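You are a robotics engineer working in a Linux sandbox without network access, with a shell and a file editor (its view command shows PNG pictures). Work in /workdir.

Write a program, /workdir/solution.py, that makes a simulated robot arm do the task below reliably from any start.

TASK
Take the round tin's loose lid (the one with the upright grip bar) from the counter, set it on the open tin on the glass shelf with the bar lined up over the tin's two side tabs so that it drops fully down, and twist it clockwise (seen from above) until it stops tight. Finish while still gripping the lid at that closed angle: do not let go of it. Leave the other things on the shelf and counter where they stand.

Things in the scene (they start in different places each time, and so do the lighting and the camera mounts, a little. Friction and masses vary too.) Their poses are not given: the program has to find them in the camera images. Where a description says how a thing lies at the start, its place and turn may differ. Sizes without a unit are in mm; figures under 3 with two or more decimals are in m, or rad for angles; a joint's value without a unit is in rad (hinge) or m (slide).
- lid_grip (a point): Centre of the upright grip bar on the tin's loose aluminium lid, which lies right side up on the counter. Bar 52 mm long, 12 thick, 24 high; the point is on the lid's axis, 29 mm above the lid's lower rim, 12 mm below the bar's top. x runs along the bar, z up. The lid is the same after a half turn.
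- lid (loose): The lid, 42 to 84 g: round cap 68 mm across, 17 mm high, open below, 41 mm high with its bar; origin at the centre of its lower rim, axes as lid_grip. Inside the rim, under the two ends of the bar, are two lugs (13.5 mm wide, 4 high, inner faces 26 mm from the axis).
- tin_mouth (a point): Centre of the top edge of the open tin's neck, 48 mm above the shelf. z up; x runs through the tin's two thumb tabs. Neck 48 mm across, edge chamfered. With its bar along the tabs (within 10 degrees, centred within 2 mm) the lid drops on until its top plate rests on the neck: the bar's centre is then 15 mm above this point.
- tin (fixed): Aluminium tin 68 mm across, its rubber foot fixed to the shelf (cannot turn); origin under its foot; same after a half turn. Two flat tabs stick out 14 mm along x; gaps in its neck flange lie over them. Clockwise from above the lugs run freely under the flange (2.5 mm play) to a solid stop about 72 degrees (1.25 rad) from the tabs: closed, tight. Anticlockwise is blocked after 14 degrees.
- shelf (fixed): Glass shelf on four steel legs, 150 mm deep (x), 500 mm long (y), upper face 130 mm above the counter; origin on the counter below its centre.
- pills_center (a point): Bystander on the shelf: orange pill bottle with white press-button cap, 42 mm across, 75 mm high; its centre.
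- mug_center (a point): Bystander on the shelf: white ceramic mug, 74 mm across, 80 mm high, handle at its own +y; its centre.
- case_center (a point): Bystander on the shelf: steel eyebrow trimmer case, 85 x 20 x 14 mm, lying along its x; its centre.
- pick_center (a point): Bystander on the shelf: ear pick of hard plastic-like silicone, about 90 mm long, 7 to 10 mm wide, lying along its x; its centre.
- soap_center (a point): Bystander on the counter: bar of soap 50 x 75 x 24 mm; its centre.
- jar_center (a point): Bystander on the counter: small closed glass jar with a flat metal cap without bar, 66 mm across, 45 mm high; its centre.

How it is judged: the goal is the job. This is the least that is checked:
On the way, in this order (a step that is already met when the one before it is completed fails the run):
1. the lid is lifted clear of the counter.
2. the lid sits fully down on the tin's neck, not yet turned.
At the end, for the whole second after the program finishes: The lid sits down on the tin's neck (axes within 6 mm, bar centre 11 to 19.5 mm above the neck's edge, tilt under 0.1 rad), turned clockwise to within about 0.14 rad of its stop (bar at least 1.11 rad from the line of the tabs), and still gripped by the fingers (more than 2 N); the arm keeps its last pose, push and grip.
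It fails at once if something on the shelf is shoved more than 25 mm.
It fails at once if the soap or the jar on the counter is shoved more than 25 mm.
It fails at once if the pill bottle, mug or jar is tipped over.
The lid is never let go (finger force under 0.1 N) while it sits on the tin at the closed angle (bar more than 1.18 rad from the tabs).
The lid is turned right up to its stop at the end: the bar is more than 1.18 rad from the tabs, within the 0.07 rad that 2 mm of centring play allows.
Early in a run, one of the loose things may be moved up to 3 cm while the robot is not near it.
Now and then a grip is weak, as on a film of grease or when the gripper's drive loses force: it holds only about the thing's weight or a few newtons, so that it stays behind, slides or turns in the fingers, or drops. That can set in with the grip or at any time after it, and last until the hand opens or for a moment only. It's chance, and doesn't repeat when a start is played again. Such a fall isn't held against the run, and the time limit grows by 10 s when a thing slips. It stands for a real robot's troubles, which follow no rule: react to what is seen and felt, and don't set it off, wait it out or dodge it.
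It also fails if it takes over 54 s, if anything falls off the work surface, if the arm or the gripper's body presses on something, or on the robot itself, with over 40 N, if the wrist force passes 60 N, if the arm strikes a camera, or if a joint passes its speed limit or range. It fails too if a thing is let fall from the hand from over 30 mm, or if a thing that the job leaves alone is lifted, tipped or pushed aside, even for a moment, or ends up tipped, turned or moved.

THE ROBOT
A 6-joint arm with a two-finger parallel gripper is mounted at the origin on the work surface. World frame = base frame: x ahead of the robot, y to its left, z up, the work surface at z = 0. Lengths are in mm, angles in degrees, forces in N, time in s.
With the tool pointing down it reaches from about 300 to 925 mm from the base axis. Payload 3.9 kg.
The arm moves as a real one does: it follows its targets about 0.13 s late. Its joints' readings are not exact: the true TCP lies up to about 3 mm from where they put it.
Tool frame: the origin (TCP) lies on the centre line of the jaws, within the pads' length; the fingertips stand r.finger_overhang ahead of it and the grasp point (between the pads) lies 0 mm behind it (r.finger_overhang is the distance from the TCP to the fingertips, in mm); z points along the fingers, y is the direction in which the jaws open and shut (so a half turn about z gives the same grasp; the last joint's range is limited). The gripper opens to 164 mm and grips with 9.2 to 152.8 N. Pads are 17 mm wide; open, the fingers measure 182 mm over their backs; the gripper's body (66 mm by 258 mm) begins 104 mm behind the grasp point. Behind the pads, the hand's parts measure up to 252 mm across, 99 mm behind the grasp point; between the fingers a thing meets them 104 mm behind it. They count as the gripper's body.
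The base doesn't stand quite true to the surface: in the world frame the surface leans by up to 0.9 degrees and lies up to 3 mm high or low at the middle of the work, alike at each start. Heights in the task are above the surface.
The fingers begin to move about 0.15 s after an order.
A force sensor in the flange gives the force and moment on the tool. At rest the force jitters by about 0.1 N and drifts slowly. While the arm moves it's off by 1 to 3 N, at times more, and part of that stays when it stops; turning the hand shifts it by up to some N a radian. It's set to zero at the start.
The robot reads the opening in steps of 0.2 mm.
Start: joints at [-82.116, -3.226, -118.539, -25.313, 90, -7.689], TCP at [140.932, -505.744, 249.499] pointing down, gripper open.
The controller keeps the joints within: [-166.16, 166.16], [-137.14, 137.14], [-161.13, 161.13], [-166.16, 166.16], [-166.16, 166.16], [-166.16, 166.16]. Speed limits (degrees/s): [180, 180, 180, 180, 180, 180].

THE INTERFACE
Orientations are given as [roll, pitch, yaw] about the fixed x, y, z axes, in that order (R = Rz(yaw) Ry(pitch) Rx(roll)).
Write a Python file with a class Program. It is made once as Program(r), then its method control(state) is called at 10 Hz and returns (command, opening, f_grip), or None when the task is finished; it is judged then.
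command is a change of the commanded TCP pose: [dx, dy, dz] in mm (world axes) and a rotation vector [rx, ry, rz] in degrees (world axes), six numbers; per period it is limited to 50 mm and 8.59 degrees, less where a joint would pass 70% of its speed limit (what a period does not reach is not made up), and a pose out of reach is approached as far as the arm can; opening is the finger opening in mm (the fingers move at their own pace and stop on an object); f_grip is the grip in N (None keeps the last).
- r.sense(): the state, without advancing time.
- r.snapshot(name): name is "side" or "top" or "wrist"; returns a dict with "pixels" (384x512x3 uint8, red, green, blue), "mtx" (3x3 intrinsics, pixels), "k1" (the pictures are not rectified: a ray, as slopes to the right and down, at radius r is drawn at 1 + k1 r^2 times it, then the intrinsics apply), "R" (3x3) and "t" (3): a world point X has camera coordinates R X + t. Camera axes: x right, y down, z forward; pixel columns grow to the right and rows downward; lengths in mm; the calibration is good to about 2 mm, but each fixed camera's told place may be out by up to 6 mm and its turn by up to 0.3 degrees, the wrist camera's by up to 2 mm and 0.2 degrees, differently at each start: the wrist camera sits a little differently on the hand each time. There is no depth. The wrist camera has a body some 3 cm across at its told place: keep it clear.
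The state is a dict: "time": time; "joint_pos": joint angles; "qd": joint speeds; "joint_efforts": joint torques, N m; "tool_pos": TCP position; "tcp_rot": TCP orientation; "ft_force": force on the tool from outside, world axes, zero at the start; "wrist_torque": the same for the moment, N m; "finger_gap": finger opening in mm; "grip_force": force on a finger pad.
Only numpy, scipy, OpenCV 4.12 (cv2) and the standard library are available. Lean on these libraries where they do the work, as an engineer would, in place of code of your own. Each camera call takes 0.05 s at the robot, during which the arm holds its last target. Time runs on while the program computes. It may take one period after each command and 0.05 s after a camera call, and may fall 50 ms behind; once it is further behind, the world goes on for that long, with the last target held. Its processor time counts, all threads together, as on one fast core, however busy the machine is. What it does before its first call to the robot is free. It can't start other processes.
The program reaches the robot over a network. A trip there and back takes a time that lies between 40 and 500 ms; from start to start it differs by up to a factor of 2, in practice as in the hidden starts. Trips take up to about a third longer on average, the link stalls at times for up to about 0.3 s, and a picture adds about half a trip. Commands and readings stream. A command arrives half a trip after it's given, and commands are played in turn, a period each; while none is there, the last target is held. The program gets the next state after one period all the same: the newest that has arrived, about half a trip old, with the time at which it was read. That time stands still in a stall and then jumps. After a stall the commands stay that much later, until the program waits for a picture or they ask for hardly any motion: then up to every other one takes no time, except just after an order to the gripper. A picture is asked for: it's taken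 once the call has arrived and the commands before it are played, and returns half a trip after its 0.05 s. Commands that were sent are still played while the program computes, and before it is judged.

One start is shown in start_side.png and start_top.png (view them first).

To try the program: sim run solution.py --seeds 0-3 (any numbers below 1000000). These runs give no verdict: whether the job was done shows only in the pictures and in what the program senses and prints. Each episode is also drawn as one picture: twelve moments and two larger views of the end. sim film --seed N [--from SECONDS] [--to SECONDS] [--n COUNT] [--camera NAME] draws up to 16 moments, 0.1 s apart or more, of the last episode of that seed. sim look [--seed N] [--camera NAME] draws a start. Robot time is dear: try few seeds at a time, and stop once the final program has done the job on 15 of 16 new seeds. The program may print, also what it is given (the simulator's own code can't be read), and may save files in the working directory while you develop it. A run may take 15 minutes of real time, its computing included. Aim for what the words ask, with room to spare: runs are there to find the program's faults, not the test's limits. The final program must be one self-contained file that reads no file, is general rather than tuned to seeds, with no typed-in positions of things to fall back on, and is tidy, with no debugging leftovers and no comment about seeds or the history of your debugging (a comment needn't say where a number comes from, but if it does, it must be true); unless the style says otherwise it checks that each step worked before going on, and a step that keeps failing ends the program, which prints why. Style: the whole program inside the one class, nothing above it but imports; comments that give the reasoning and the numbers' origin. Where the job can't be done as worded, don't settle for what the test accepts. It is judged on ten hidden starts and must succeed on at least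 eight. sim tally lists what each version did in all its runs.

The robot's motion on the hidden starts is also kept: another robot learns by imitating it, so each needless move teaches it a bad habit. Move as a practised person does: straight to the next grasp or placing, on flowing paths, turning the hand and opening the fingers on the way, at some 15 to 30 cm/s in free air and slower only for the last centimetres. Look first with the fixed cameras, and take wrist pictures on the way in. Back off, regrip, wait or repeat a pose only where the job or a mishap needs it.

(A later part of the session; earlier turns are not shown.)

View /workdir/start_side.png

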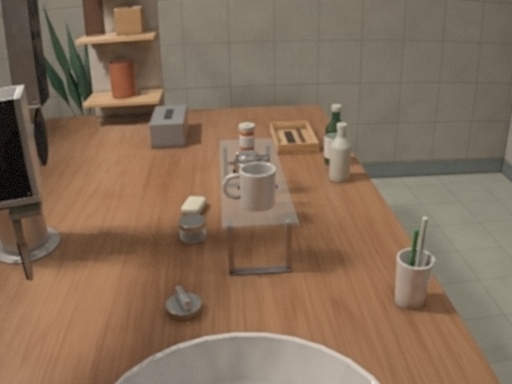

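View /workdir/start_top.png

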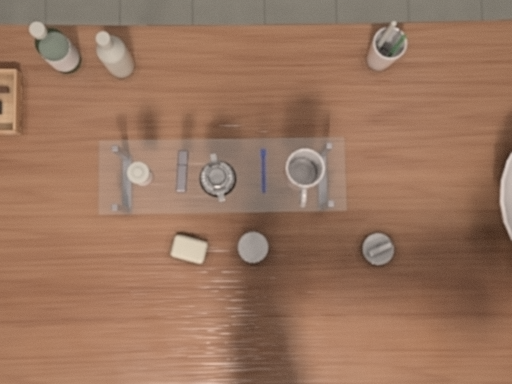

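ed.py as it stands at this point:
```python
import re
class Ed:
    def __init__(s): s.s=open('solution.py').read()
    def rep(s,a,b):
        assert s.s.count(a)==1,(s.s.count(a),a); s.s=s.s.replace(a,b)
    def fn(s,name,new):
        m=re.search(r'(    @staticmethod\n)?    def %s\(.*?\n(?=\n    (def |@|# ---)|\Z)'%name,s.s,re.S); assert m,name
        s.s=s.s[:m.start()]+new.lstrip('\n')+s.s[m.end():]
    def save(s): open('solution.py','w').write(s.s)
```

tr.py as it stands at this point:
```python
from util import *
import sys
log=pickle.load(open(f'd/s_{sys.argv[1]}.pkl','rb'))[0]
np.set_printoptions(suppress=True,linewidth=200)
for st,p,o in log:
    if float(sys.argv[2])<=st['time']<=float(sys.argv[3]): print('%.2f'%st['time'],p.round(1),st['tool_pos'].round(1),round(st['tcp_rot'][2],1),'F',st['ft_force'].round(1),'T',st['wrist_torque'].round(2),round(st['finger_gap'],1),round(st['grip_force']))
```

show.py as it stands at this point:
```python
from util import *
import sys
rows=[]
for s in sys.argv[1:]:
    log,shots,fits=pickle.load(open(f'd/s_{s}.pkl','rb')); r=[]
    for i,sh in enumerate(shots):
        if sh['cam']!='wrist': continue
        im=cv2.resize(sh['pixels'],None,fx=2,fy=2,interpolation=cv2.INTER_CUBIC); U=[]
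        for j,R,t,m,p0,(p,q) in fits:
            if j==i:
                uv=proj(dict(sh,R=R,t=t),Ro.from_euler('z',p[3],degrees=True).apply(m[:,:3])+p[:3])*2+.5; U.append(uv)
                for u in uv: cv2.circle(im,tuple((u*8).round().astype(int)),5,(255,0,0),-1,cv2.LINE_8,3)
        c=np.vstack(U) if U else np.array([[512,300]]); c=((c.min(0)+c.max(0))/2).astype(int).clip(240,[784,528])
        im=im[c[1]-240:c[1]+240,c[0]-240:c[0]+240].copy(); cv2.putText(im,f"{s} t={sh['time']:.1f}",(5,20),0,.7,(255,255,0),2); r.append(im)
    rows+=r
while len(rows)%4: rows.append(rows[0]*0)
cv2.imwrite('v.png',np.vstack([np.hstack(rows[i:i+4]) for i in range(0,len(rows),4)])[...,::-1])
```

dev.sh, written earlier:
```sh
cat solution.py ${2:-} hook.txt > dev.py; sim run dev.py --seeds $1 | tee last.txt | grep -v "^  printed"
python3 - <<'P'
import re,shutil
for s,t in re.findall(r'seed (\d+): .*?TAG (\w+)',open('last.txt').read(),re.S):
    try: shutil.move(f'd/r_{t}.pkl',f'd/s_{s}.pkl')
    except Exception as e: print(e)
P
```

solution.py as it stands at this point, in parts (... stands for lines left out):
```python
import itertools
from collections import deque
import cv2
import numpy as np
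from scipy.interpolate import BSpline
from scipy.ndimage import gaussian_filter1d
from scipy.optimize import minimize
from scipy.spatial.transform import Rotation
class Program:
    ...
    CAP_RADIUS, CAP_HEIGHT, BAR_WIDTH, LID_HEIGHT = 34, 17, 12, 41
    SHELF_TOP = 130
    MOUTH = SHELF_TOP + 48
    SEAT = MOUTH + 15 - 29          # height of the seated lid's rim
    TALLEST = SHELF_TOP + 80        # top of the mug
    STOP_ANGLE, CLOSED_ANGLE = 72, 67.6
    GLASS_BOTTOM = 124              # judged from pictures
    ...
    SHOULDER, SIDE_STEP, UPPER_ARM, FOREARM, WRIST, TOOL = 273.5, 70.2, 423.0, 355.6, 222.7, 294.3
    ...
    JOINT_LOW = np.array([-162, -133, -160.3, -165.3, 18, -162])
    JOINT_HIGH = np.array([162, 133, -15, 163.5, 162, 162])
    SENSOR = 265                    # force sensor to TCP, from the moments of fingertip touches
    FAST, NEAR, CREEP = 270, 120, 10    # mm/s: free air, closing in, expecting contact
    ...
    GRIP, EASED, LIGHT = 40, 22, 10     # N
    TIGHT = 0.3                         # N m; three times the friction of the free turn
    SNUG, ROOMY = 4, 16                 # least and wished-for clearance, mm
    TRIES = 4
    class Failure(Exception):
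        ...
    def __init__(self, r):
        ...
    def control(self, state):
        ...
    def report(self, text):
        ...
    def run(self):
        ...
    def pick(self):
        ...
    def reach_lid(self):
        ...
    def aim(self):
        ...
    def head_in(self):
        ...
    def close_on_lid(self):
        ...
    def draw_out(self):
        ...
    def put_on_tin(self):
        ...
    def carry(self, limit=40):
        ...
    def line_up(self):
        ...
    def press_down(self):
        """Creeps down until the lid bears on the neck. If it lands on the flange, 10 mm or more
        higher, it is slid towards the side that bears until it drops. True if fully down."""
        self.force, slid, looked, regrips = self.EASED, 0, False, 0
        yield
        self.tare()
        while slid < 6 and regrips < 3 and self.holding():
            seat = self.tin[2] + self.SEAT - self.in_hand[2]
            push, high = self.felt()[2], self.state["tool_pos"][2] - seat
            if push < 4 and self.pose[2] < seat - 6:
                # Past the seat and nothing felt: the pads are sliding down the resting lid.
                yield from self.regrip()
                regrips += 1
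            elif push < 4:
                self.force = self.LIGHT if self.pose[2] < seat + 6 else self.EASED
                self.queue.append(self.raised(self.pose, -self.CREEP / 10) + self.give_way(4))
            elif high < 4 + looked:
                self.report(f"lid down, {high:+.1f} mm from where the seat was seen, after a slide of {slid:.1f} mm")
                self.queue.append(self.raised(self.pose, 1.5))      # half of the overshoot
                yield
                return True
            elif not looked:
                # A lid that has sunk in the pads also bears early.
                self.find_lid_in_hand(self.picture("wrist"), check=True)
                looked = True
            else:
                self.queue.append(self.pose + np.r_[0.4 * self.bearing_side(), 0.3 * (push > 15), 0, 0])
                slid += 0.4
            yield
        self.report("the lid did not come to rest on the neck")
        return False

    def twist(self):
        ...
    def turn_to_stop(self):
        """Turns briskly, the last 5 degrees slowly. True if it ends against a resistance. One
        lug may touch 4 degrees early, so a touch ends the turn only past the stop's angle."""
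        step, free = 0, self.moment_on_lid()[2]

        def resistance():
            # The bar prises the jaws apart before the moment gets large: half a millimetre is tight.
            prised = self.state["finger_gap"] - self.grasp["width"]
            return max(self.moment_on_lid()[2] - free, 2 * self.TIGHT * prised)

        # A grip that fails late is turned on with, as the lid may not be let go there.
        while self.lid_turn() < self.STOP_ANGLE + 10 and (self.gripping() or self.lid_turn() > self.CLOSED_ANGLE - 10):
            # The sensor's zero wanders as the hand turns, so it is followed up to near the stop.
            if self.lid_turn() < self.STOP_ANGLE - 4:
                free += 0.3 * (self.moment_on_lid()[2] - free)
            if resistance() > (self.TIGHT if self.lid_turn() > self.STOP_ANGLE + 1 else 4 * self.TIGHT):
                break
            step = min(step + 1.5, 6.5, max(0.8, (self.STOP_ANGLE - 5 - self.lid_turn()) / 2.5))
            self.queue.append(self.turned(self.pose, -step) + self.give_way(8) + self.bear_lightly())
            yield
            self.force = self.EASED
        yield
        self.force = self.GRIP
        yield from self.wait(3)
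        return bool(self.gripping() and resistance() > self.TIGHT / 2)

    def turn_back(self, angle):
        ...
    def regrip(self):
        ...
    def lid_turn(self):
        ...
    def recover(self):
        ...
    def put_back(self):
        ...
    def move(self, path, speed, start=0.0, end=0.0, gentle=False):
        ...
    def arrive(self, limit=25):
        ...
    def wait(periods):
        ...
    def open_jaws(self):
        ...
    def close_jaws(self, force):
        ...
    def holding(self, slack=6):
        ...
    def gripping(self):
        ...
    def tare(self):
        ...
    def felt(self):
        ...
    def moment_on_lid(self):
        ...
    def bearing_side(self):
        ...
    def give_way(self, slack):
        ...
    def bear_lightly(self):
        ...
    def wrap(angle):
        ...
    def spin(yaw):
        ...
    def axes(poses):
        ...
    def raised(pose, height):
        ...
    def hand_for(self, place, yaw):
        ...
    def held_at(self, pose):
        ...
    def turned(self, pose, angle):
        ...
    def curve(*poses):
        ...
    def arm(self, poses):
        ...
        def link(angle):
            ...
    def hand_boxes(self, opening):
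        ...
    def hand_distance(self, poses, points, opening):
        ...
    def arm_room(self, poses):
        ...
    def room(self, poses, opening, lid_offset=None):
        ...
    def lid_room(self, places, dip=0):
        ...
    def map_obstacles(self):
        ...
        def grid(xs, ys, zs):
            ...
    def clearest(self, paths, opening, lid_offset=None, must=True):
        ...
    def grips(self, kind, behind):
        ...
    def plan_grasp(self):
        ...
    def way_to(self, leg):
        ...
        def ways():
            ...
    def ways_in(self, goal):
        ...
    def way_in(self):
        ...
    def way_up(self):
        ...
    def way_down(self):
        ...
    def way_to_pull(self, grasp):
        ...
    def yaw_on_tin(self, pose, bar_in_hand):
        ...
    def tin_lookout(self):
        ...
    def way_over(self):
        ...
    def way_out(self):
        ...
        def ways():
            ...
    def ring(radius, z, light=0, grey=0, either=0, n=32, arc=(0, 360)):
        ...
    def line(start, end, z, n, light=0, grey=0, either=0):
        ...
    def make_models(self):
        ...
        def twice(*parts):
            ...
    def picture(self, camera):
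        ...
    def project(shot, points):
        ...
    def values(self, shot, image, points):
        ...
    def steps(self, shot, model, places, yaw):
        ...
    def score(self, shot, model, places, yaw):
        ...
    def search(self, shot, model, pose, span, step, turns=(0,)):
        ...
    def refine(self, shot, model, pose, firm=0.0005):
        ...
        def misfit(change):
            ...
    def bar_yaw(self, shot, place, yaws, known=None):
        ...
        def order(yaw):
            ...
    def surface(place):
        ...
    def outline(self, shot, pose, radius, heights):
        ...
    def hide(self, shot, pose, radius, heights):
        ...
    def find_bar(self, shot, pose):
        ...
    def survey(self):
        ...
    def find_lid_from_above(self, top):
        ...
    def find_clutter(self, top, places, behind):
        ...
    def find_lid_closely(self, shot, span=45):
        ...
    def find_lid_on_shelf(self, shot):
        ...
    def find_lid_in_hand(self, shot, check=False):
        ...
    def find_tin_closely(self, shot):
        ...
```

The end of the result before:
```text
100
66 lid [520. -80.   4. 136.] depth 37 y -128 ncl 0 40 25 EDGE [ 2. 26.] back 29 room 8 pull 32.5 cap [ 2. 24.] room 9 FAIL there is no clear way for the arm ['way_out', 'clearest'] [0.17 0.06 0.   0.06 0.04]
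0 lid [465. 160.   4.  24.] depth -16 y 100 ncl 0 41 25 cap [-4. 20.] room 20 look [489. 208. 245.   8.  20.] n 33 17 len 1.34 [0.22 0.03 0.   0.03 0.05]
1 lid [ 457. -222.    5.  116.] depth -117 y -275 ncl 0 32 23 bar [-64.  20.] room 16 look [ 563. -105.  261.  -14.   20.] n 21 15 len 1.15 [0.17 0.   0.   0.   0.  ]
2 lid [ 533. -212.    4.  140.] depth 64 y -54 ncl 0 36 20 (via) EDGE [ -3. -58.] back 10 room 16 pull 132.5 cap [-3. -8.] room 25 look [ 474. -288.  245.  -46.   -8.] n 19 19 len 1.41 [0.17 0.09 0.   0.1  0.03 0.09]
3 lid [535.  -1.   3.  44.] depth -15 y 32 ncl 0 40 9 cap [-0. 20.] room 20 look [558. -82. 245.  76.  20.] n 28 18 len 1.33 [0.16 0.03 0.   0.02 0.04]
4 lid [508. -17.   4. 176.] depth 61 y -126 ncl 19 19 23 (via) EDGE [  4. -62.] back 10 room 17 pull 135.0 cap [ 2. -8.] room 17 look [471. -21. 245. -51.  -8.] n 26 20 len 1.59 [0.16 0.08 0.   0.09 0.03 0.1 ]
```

```bash
cd /workdir && cat > f_drop.txt <<'E'


_Q = Program
class Program(_Q):
    fired = 0
    def control(s, st):
        o = super().control(st)
        if o is None: return o
        if not s.fired and s.opening == 0 and s.lookout is not None and TRIG(s, st): s.fired = 1; s.report('   ---- DROP')
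        if s.fired and s.fired < 4:
            s.fired += 1; return o[0], s.grasp['width'] + 8, o[2]
        return o
E
(cat f_drop.txt; echo "TRIG=lambda s,st: s.force==s.EASED and s.pose[2]>150") > x1.txt
(cat f_drop.txt; echo "TRIG=lambda s,st: True") > x2.txt
F='^ +[0-9.]+ s     (shelf|bar)|TAG|drawn'
bash dev.sh 105 | grep -vE "$F"; bash dev.sh 107 x1.txt | grep -vE "$F";  bash dev.sh 101 x2.txt | grep -vE "$F"
```

```text
seed 105: stopped at 15.82 s: the program stopped with an error, or used up its computing time (15.82 s, 0.16 s of it while the program computed)
  peaks (forces smoothed over 0.04 s; joint_speed as a share of its limit): {'wrist_N': 20.19, 'joint_speed': 0.45}
    Traceback (most recent call last):
      File "/workdir/dev.py", line 1101, in control
        o=super().control(st); s.log.append((st,s.pose.copy(),s.opening))
      File "/workdir/dev.py", line 68, in control
        next(self.job)
        ~~~~^^^^^^^^^^
      File "/workdir/dev.py", line 88, in run
        yield from self.twist()
      File "/workdir/dev.py", line 261, in twist
        self.report(f"lid turned {turn:.1f} degrees" + ", tight" * tight + ", slipped" * slipped)
                                                                           ~~~~~~~~~~~~^~~~~~~~~
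    TypeError: can't multiply sequence by non-int of type 'numpy.bool'
      0.0 s  lid at [467. 294.   4.  40.], tin at [615. 135.   2.   8.]
      4.4 s     fit lid [471.66 312.21   5.14   1.55] 0.53
      5.2 s     fit lid [472.   311.69   3.54   0.16] 0.50
      6.2 s  bar grip at [465. 305.  39.  44.  32.], 14 mm clear
      6.7 s     fit lid [  9.41   0.02 -35.69  -0.39] 0.29
      8.7 s     fit lid [  9.78   0.27 -37.15   1.62] 0.14
      8.7 s     fit tin [609.41 129.55   0.44   7.53] 0.19
     11.9 s  lid down, +3.4 mm from where the seat was seen, after a slide of 0.0 mm
     15.5 s     fit lid [  8.27   0.05 -36.69  -1.63] 0.18
1 run
seed 107: stopped at 17.17 s: the program stopped with an error, or used up its computing time (17.17 s, 0.21 s of it while the program computed)
  peaks (forces smoothed over 0.04 s; joint_speed as a share of its limit): {'wrist_N': 12.48, 'joint_speed': 0.36}
    Traceback (most recent call last):
      File "/workdir/dev.py", line 1114, in control
        o=super().control(st); s.log.append((st,s.pose.copy(),s.opening))
      File "/workdir/dev.py", line 1089, in control
        o = super().control(st)
      File "/workdir/dev.py", line 68, in control
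        next(self.job)
        ~~~~^^^^^^^^^^
      File "/workdir/dev.py", line 88, in run
        yield from self.twist()
      File "/workdir/dev.py", line 261, in twist
        self.report(f"lid turned {turn:.1f} degrees" + ", tight" * tight + ", slipped" * slipped)
                                                                           ~~~~~~~~~~~~^~~~~~~~~
    TypeError: can't multiply sequence by non-int of type 'numpy.bool'
      0.0 s  lid at [ 375. -216.    6.  136.], tin at [604.  90.   2.  94.]
      3.0 s     fit lid [ 379.67 -208.61    5.72    1.15] 0.55
      3.9 s  bar grip at [ 380. -209.   39.  -44.    0.], 50 mm clear
      4.6 s     fit lid [ -0.47   1.36 -32.97  -0.54] 0.34
      7.5 s     fit lid [ -0.57   1.04 -34.33   1.35] 0.18
      7.5 s     fit tin [608.09  97.56   0.85  89.66] 0.22
      8.6 s     ---- DROP
      8.9 s  the lid did not come to rest on the neck
      8.9 s  the lid has slipped in the fingers
     10.5 s     fit lid [608.32  97.14 163.03   2.24] 0.31
     10.5 s  the lid lies on the tin
     11.6 s     fit lid [608.2   97.64 164.7    1.54] 0.33
     12.3 s     fit lid [608.16  97.27 164.56   2.16] 0.29
     13.2 s  bar grip at [608.  97. 198.  87.   0.], 28 mm clear
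     13.7 s     fit lid [ -0.64   1.43 -33.25  -0.74] 0.18
     14.1 s  lid down, -0.3 mm from where the seat was seen, after a slide of 0.0 mm
     17.0 s     fit lid [ -0.89   1.14 -34.92   1.74] 0.18
1 run
seed 101: stopped at 19.10 s: the program stopped with an error, or used up its computing time (19.1 s, 0.14 s of it while the program computed)
  peaks (forces smoothed over 0.04 s; joint_speed as a share of its limit): {'wrist_N': 9.96, 'joint_speed': 0.44}
    Traceback (most recent call last):
      File "/workdir/dev.py", line 1114, in control
        o=super().control(st); s.log.append((st,s.pose.copy(),s.opening))
      File "/workdir/dev.py", line 1089, in control
        o = super().control(st)
      File "/workdir/dev.py", line 68, in control
        next(self.job)
        ~~~~^^^^^^^^^^
      File "/workdir/dev.py", line 88, in run
        yield from self.twist()
      File "/workdir/dev.py", line 261, in twist
        self.report(f"lid turned {turn:.1f} degrees" + ", tight" * tight + ", slipped" * slipped)
                                                                           ~~~~~~~~~~~~^~~~~~~~~
    TypeError: can't multiply sequence by non-int of type 'numpy.bool'
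      0.0 s  lid at [453. 108.   4.  64.], tin at [ 600. -168.    3.  157.]
      3.7 s     fit lid [430.24 114.06   4.55   0.56] 0.45
      4.5 s     fit lid [430.11 114.01   4.34   0.23] 0.37
      5.4 s  cap grip at [430. 114.  21.  -4.   4.], 21 mm clear
      5.8 s     fit lid [ -0.     1.7  -16.98  65.27] 0.22
      5.8 s     ---- DROP
      6.3 s  the lid has slipped in the fingers
      7.5 s     fit lid [428.5  115.56   4.24   2.13] 0.55
      8.2 s     fit lid [428.6  115.6    4.66   1.33] 0.55
      8.8 s     fit lid [428.5  115.43   3.67   2.46] 0.48
      9.8 s  cap grip at [429. 115.  20.  -3.   4.], 21 mm clear
     10.4 s     fit lid [  0.01   1.68 -17.06  65.37] 0.22
     13.1 s     fit lid [  0.08   1.86 -17.85  65.08] 0.14
     13.1 s     fit tin [ 601.56 -166.58    2.56  156.71] 0.26
     16.0 s  lid down, +1.3 mm from where the seat was seen, after a slide of 0.0 mm
     18.9 s     fit lid [ -0.67   1.71 -20.41  65.82] 0.14
1 run
```

```bash
cd /workdir && cat > e2.py <<'E'
from ed import Ed
e=Ed()
e.rep('''self.report(f"lid turned {turn:.1f} degrees" + ", tight" * tight + ", slipped" * slipped)''','''self.report(f"lid turned {turn:.1f} degrees; stop felt: {tight}; slipped: {slipped}")''')
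e.rep("return bool(self.gripping() and resistance() > self.TIGHT / 2)","return self.gripping() and resistance() > self.TIGHT / 2")
e.rep("elif high < 4 + looked:","elif high < (6.5 if looked else 4.5):")
e.rep('''                self.queue.append(self.pose + np.r_[0.4 * self.bearing_side(), 0.3 * (push > 15), 0, 0])
''','''                slide = np.r_[0.4 * self.bearing_side(), 0.3 * (push > 15), 0, 0]
                self.queue.append(self.pose + slide + self.give_way(12))
''')
e.save()
E
python3 e2.py
cat > x3.txt <<'E'


_Q = Program
class Program(_Q):
    mode = 0
    def find_tin_closely(s, shot):
        super().find_tin_closely(shot)
        if not hasattr(s,'once'): s.once=1; s.tin[:2] += OFF
    def turn_to_stop(s):
        if s.mode == 0: s.mode = 1
        return (yield from super().turn_to_stop())
    def control(s, st):
        if s.mode == 2: st = dict(st, finger_gap=s.grasp['width']-.2, grip_force=20.)
        o = super().control(st)
        if o is None: return o
        if GREASE and s.mode == 1 and s.lid_turn() > 45: s.mode = 2; s.report('   ---- GREASE')
        if s.mode == 2 and s.opening > 0: s.mode = 3
        if s.mode == 2: return o[0], s.grasp['width'] + 3, o[2]
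        return o
E
(cat x3.txt; echo "OFF=np.array([4.,1.]);GREASE=1") > x4.txt
(cat x3.txt; echo "OFF=np.array([-1.,4.]);GREASE=0") > x5.txt
(cat f_drop.txt; echo "TRIG=lambda s,st: np.linalg.norm(s.pose[:3]-s.lookout[:3])<3") > x6.txt
F='^ +[0-9.]+ s     (shelf|bar)|TAG|drawn'
bash dev.sh 106 x4.txt| grep -vE "$F"; bash dev.sh 104 x5.txt | grep -vE "$F";  bash dev.sh 103 x6.txt | grep -vE "$F"
```

```text
seed 106: ran (22.4 s, 0.23 s of it while the program computed)
  peaks (forces smoothed over 0.04 s; joint_speed as a share of its limit): {'wrist_N': 17.96, 'joint_speed': 0.44}
      0.0 s  lid at [ 546. -265.    4.  116.], tin at [646.  26.   2. 124.]
      2.8 s     fit lid [ 550.28 -260.1     4.96    0.45] 0.48
      3.4 s     fit lid [ 549.99 -260.19    4.52    1.25] 0.44
      4.4 s  cap grip at [ 545. -260.   22.   -0.   14.], 16 mm clear
      5.1 s     fit lid [  4.43   1.7  -18.08 -61.14] 0.14
      7.8 s     fit lid [  4.5    1.9  -20.14 -63.85] 0.16
      7.8 s     fit tin [648.71  34.23   1.66 123.98] 0.23
      9.9 s     fit lid [  5.53   1.8  -19.26 -63.51] 0.12
     10.7 s  lid down, +6.2 mm from where the seat was seen, after a slide of 2.0 mm
     11.7 s     ---- GREASE
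     14.8 s     fit lid [  0.12   1.13 -18.84 -56.72] 0.13
     14.8 s  lid turned 31.3 degrees; stop felt: False; slipped: True
     14.8 s  the grip is weak: taking a fresh hold
     19.1 s     fit lid [  3.15   3.24 -16.9  -61.48] 0.14
     19.1 s  lid turned 75.7 degrees; stop felt: False; slipped: False
     20.1 s     fit lid [  3.23   3.27 -16.39 -64.5 ] 0.15
     20.1 s  lid turned 77.3 degrees; stop felt: False; slipped: False
     20.9 s     fit lid [  3.5    3.28 -16.85 -65.28] 0.14
     20.9 s  lid turned 79.7 degrees; stop felt: False; slipped: False
     20.9 s  giving up: the lid does not turn to its stop
1 run
seed 104: ran (15.27 s, 0.1 s of it while the program computed)
  peaks (forces smoothed over 0.04 s; joint_speed as a share of its limit): {'wrist_N': 15.62, 'joint_speed': 0.45}
      0.0 s  lid at [ 395. -205.    5.   36.], tin at [644. -63.   2. 162.]
      3.0 s     fit lid [ 400.87 -206.62    6.16    3.01] 0.43
      4.0 s  bar grip at [ 401. -207.   39.   38.    0.], 59 mm clear
      4.5 s     fit lid [ -0.45   2.02 -32.94   1.95] 0.26
      6.7 s     fit lid [ -0.81   1.96 -35.2    1.11] 0.19
      6.7 s     fit tin [652.11 -63.67   1.85 161.89] 0.24
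      8.6 s     fit lid [ -1.05   2.   -33.61  -0.52] 0.16
     10.9 s  lid down, +2.5 mm from where the seat was seen, after a slide of 3.6 mm
     13.8 s     fit lid [ -0.64   2.09 -34.84   0.98] 0.18
     13.8 s  lid turned 73.3 degrees; stop felt: True; slipped: False
1 run
seed 103: ran (15.31 s, 0.27 s of it while the program computed)
  peaks (forces smoothed over 0.04 s; joint_speed as a share of its limit): {'wrist_N': 3.41, 'joint_speed': 0.47}
      0.0 s  lid at [541. 247.   3.  96.], tin at [ 621. -268.    3.   31.]
      5.2 s     fit lid [528.38 231.82   1.72   2.18] 0.47
      6.1 s  bar grip at [528. 232.  35. -85.   0.], 27 mm clear
      6.8 s     fit lid [  0.35   0.62 -32.53   1.87] 0.27
     10.0 s     ---- DROP
     10.5 s  the lid has slipped in the fingers
     11.2 s     fit lid [ 654.79 -321.05  131.97    0.45] 0.11
     13.8 s  giving up: the lid is not to be seen
1 run
```

```bash
cd /workdir && python3 tr.py 106 8.8 11.8 | cut -c1-150; python3 show.py 106 103; ls -t pics | head -3
```

View /workdir/v.png

```text
8.85 [648.5  33.  200.7   7.5  14. ] [647.2  32.6 205.2] 7.5 F [-3.9 -4.  -0.8] T [-0.12  0.66  0.03] 67.3 40
8.94 [648.5  33.  199.7   7.5  14. ] [648.5  32.7 203.2] 7.5 F [-3.2 -3.5 -1.5] T [-0.11  0.68  0.04] 67.7 22
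9.05 [648.5  33.  198.7   7.5  14. ] [649.3  32.7 202.3] 7.5 F [-3.6 -3.8 -0.6] T [-0.14  0.67  0.04] 67.7 22
9.14 [648.5  33.  197.7   7.5  14. ] [649.2  32.7 201.6] 7.5 F [-3.4 -3.9 -0.6] T [-0.14  0.68  0.05] 67.5 17
9.24 [648.5  33.  196.7   7.5  14. ] [649.   32.8 200.4] 7.5 F [-3.1 -3.5 -0.7] T [-0.13  0.67  0.04] 67.3 22
9.35 [648.5  33.  195.7   7.5  14. ] [648.8  32.8 199.1] 7.5 F [-3.4 -3.4 -0.6] T [-0.13  0.68  0.04] 67.3 22
9.45 [648.5  33.  194.7   7.5  14. ] [648.7  32.8 198. ] 7.5 F [-3.  -3.7 -0.7] T [-0.15  0.68  0.05] 67.3 22
9.55 [648.5  33.  193.7   7.5  14. ] [648.6  32.8 196.9] 7.5 F [-3.6 -3.2 -0.4] T [-0.05  0.7   0.05] 67.3 22
9.65 [648.5  33.  192.7   7.5  14. ] [648.8  32.9 196.1] 7.5 F [-3.3 -2.9  1.4] T [0.11 0.65 0.08] 67.3 22
9.74 [648.5  33.  191.7   7.5  14. ] [648.9  32.9 195.3] 7.5 F [-3.3 -2.3  1.8] T [0.22 0.59 0.1 ] 67.3 22
9.85 [648.5  33.  190.7   7.5  14. ] [648.9  32.9 194.3] 7.5 F [-3.  -2.9  2.3] T [0.13 0.49 0.07] 67.3 22
9.95 [648.5  33.  190.7   7.5  14. ] [648.9  32.9 193.3] 7.5 F [-2.3 -3.8  3.5] T [-0.03  0.33  0.04] 67.3 22
10.19 [648.2  32.8 190.7   7.5  14. ] [648.9  32.8 191.5] 7.5 F [-2.  -4.2  4.7] T [-0.34  0.16  0.01] 67.3 22
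10.29 [647.8  32.6 190.7   7.5  14. ] [648.8  32.8 191.2] 7.5 F [-1.8 -4.3  4.8] T [-0.37  0.11  0.  ] 67.3 22
10.34 [647.4  32.5 190.7   7.5  14. ] [648.8  32.8 191.2] 7.5 F [-2.1 -4.5  5. ] T [-0.38  0.09  0.01] 67.3 22
10.34 [647.1  32.3 190.7   7.5  14. ] [648.8  32.8 191.2] 7.5 F [-2.1 -4.5  5. ] T [-0.38  0.09  0.01] 67.3 22
10.59 [646.7  32.3 190.7   7.5  14. ] [647.9  32.8 190.3] 7.5 F [-1.9 -4.9  4.4] T [-0.44  0.13  0.  ] 67.3 22
10.69 [646.7  32.3 192.2   7.5  14. ] [647.4  32.6 190. ] 7.5 F [-4.5 -4.9  2.9] T [-0.42  0.99 -0.02] 67.3 22
10.79 [646.6  32.4 192.2   6.   14. ] [646.8  32.6 189.8] 7.5 F [-4.4 -3.4  1.6] T [-0.09  0.88  0.05] 67.3 22
10.89 [646.5  32.6 192.2   3.   14. ] [646.3  32.5 189.8] 7.5 F [-5.4 -3.3 -0.6] T [0.02 1.3  0.1 ] 67.3 22
10.99 [646.4  33.  192.2  -1.5  14. ] [646.1  32.6 190.5] 7.5 F [-5.2 -3.2 -1. ] T [0.   1.18 0.1 ] 67.3 22
11.09 [646.2  33.5 192.2  -7.5  14. ] [646.   32.2 191.2] 6.6 F [-5.1 -3.9 -0.8] T [-0.04  1.13  0.1 ] 67.3 22
11.18 [646.1  34.  192.1 -14.   14. ] [645.9  31.8 191.4] 4.7 F [-4.4 -3.2 -1.1] T [-0.09  0.99  0.07] 67.3 22
11.29 [646.1  34.5 192.1 -20.5  14. ] [646.1  31.9 192.2] 0.9 F [-2.1 -3.1 -0.3] T [-0.09  0.64  0.05] 67.3 22
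11.39 [646.1  35.1 192.1 -27.   14. ] [645.6  32.3 192.1] -4.1 F [-3.  -2.8 -2.2] T [0.01 0.7  0.04] 67.3 22
11.49 [646.2  35.6 192.1 -33.5  14. ] [645.5  32.8 192.3] -10.0 F [-6.6 -2.7 -0.1] T [-0.09  1.7   0.07] 67.3 22
11.59 [646.4  36.1 192.1 -40.   14. ] [645.4  33.1 192.3] -16.2 F [-3.  -4.4  0.9] T [-0.4   0.73  1.18] 67.3 22
11.68 [646.6  36.6 192.  -46.5  14. ] [646.   33.3 192.9] -22.1 F [ 4.7 -5.9 -3.4] T [-0.84 -1.32  1.36] 67.5 23
11.79 [646.8  37.1 192.  -53.   14. ] [646.1  33.6 193.3] -29.2 F [-1.6 -5.3  4.2] T [-1.09  0.32  1.31] 67.7 22
film_32_103.png
film_31_104.png
film_30_106.png
```

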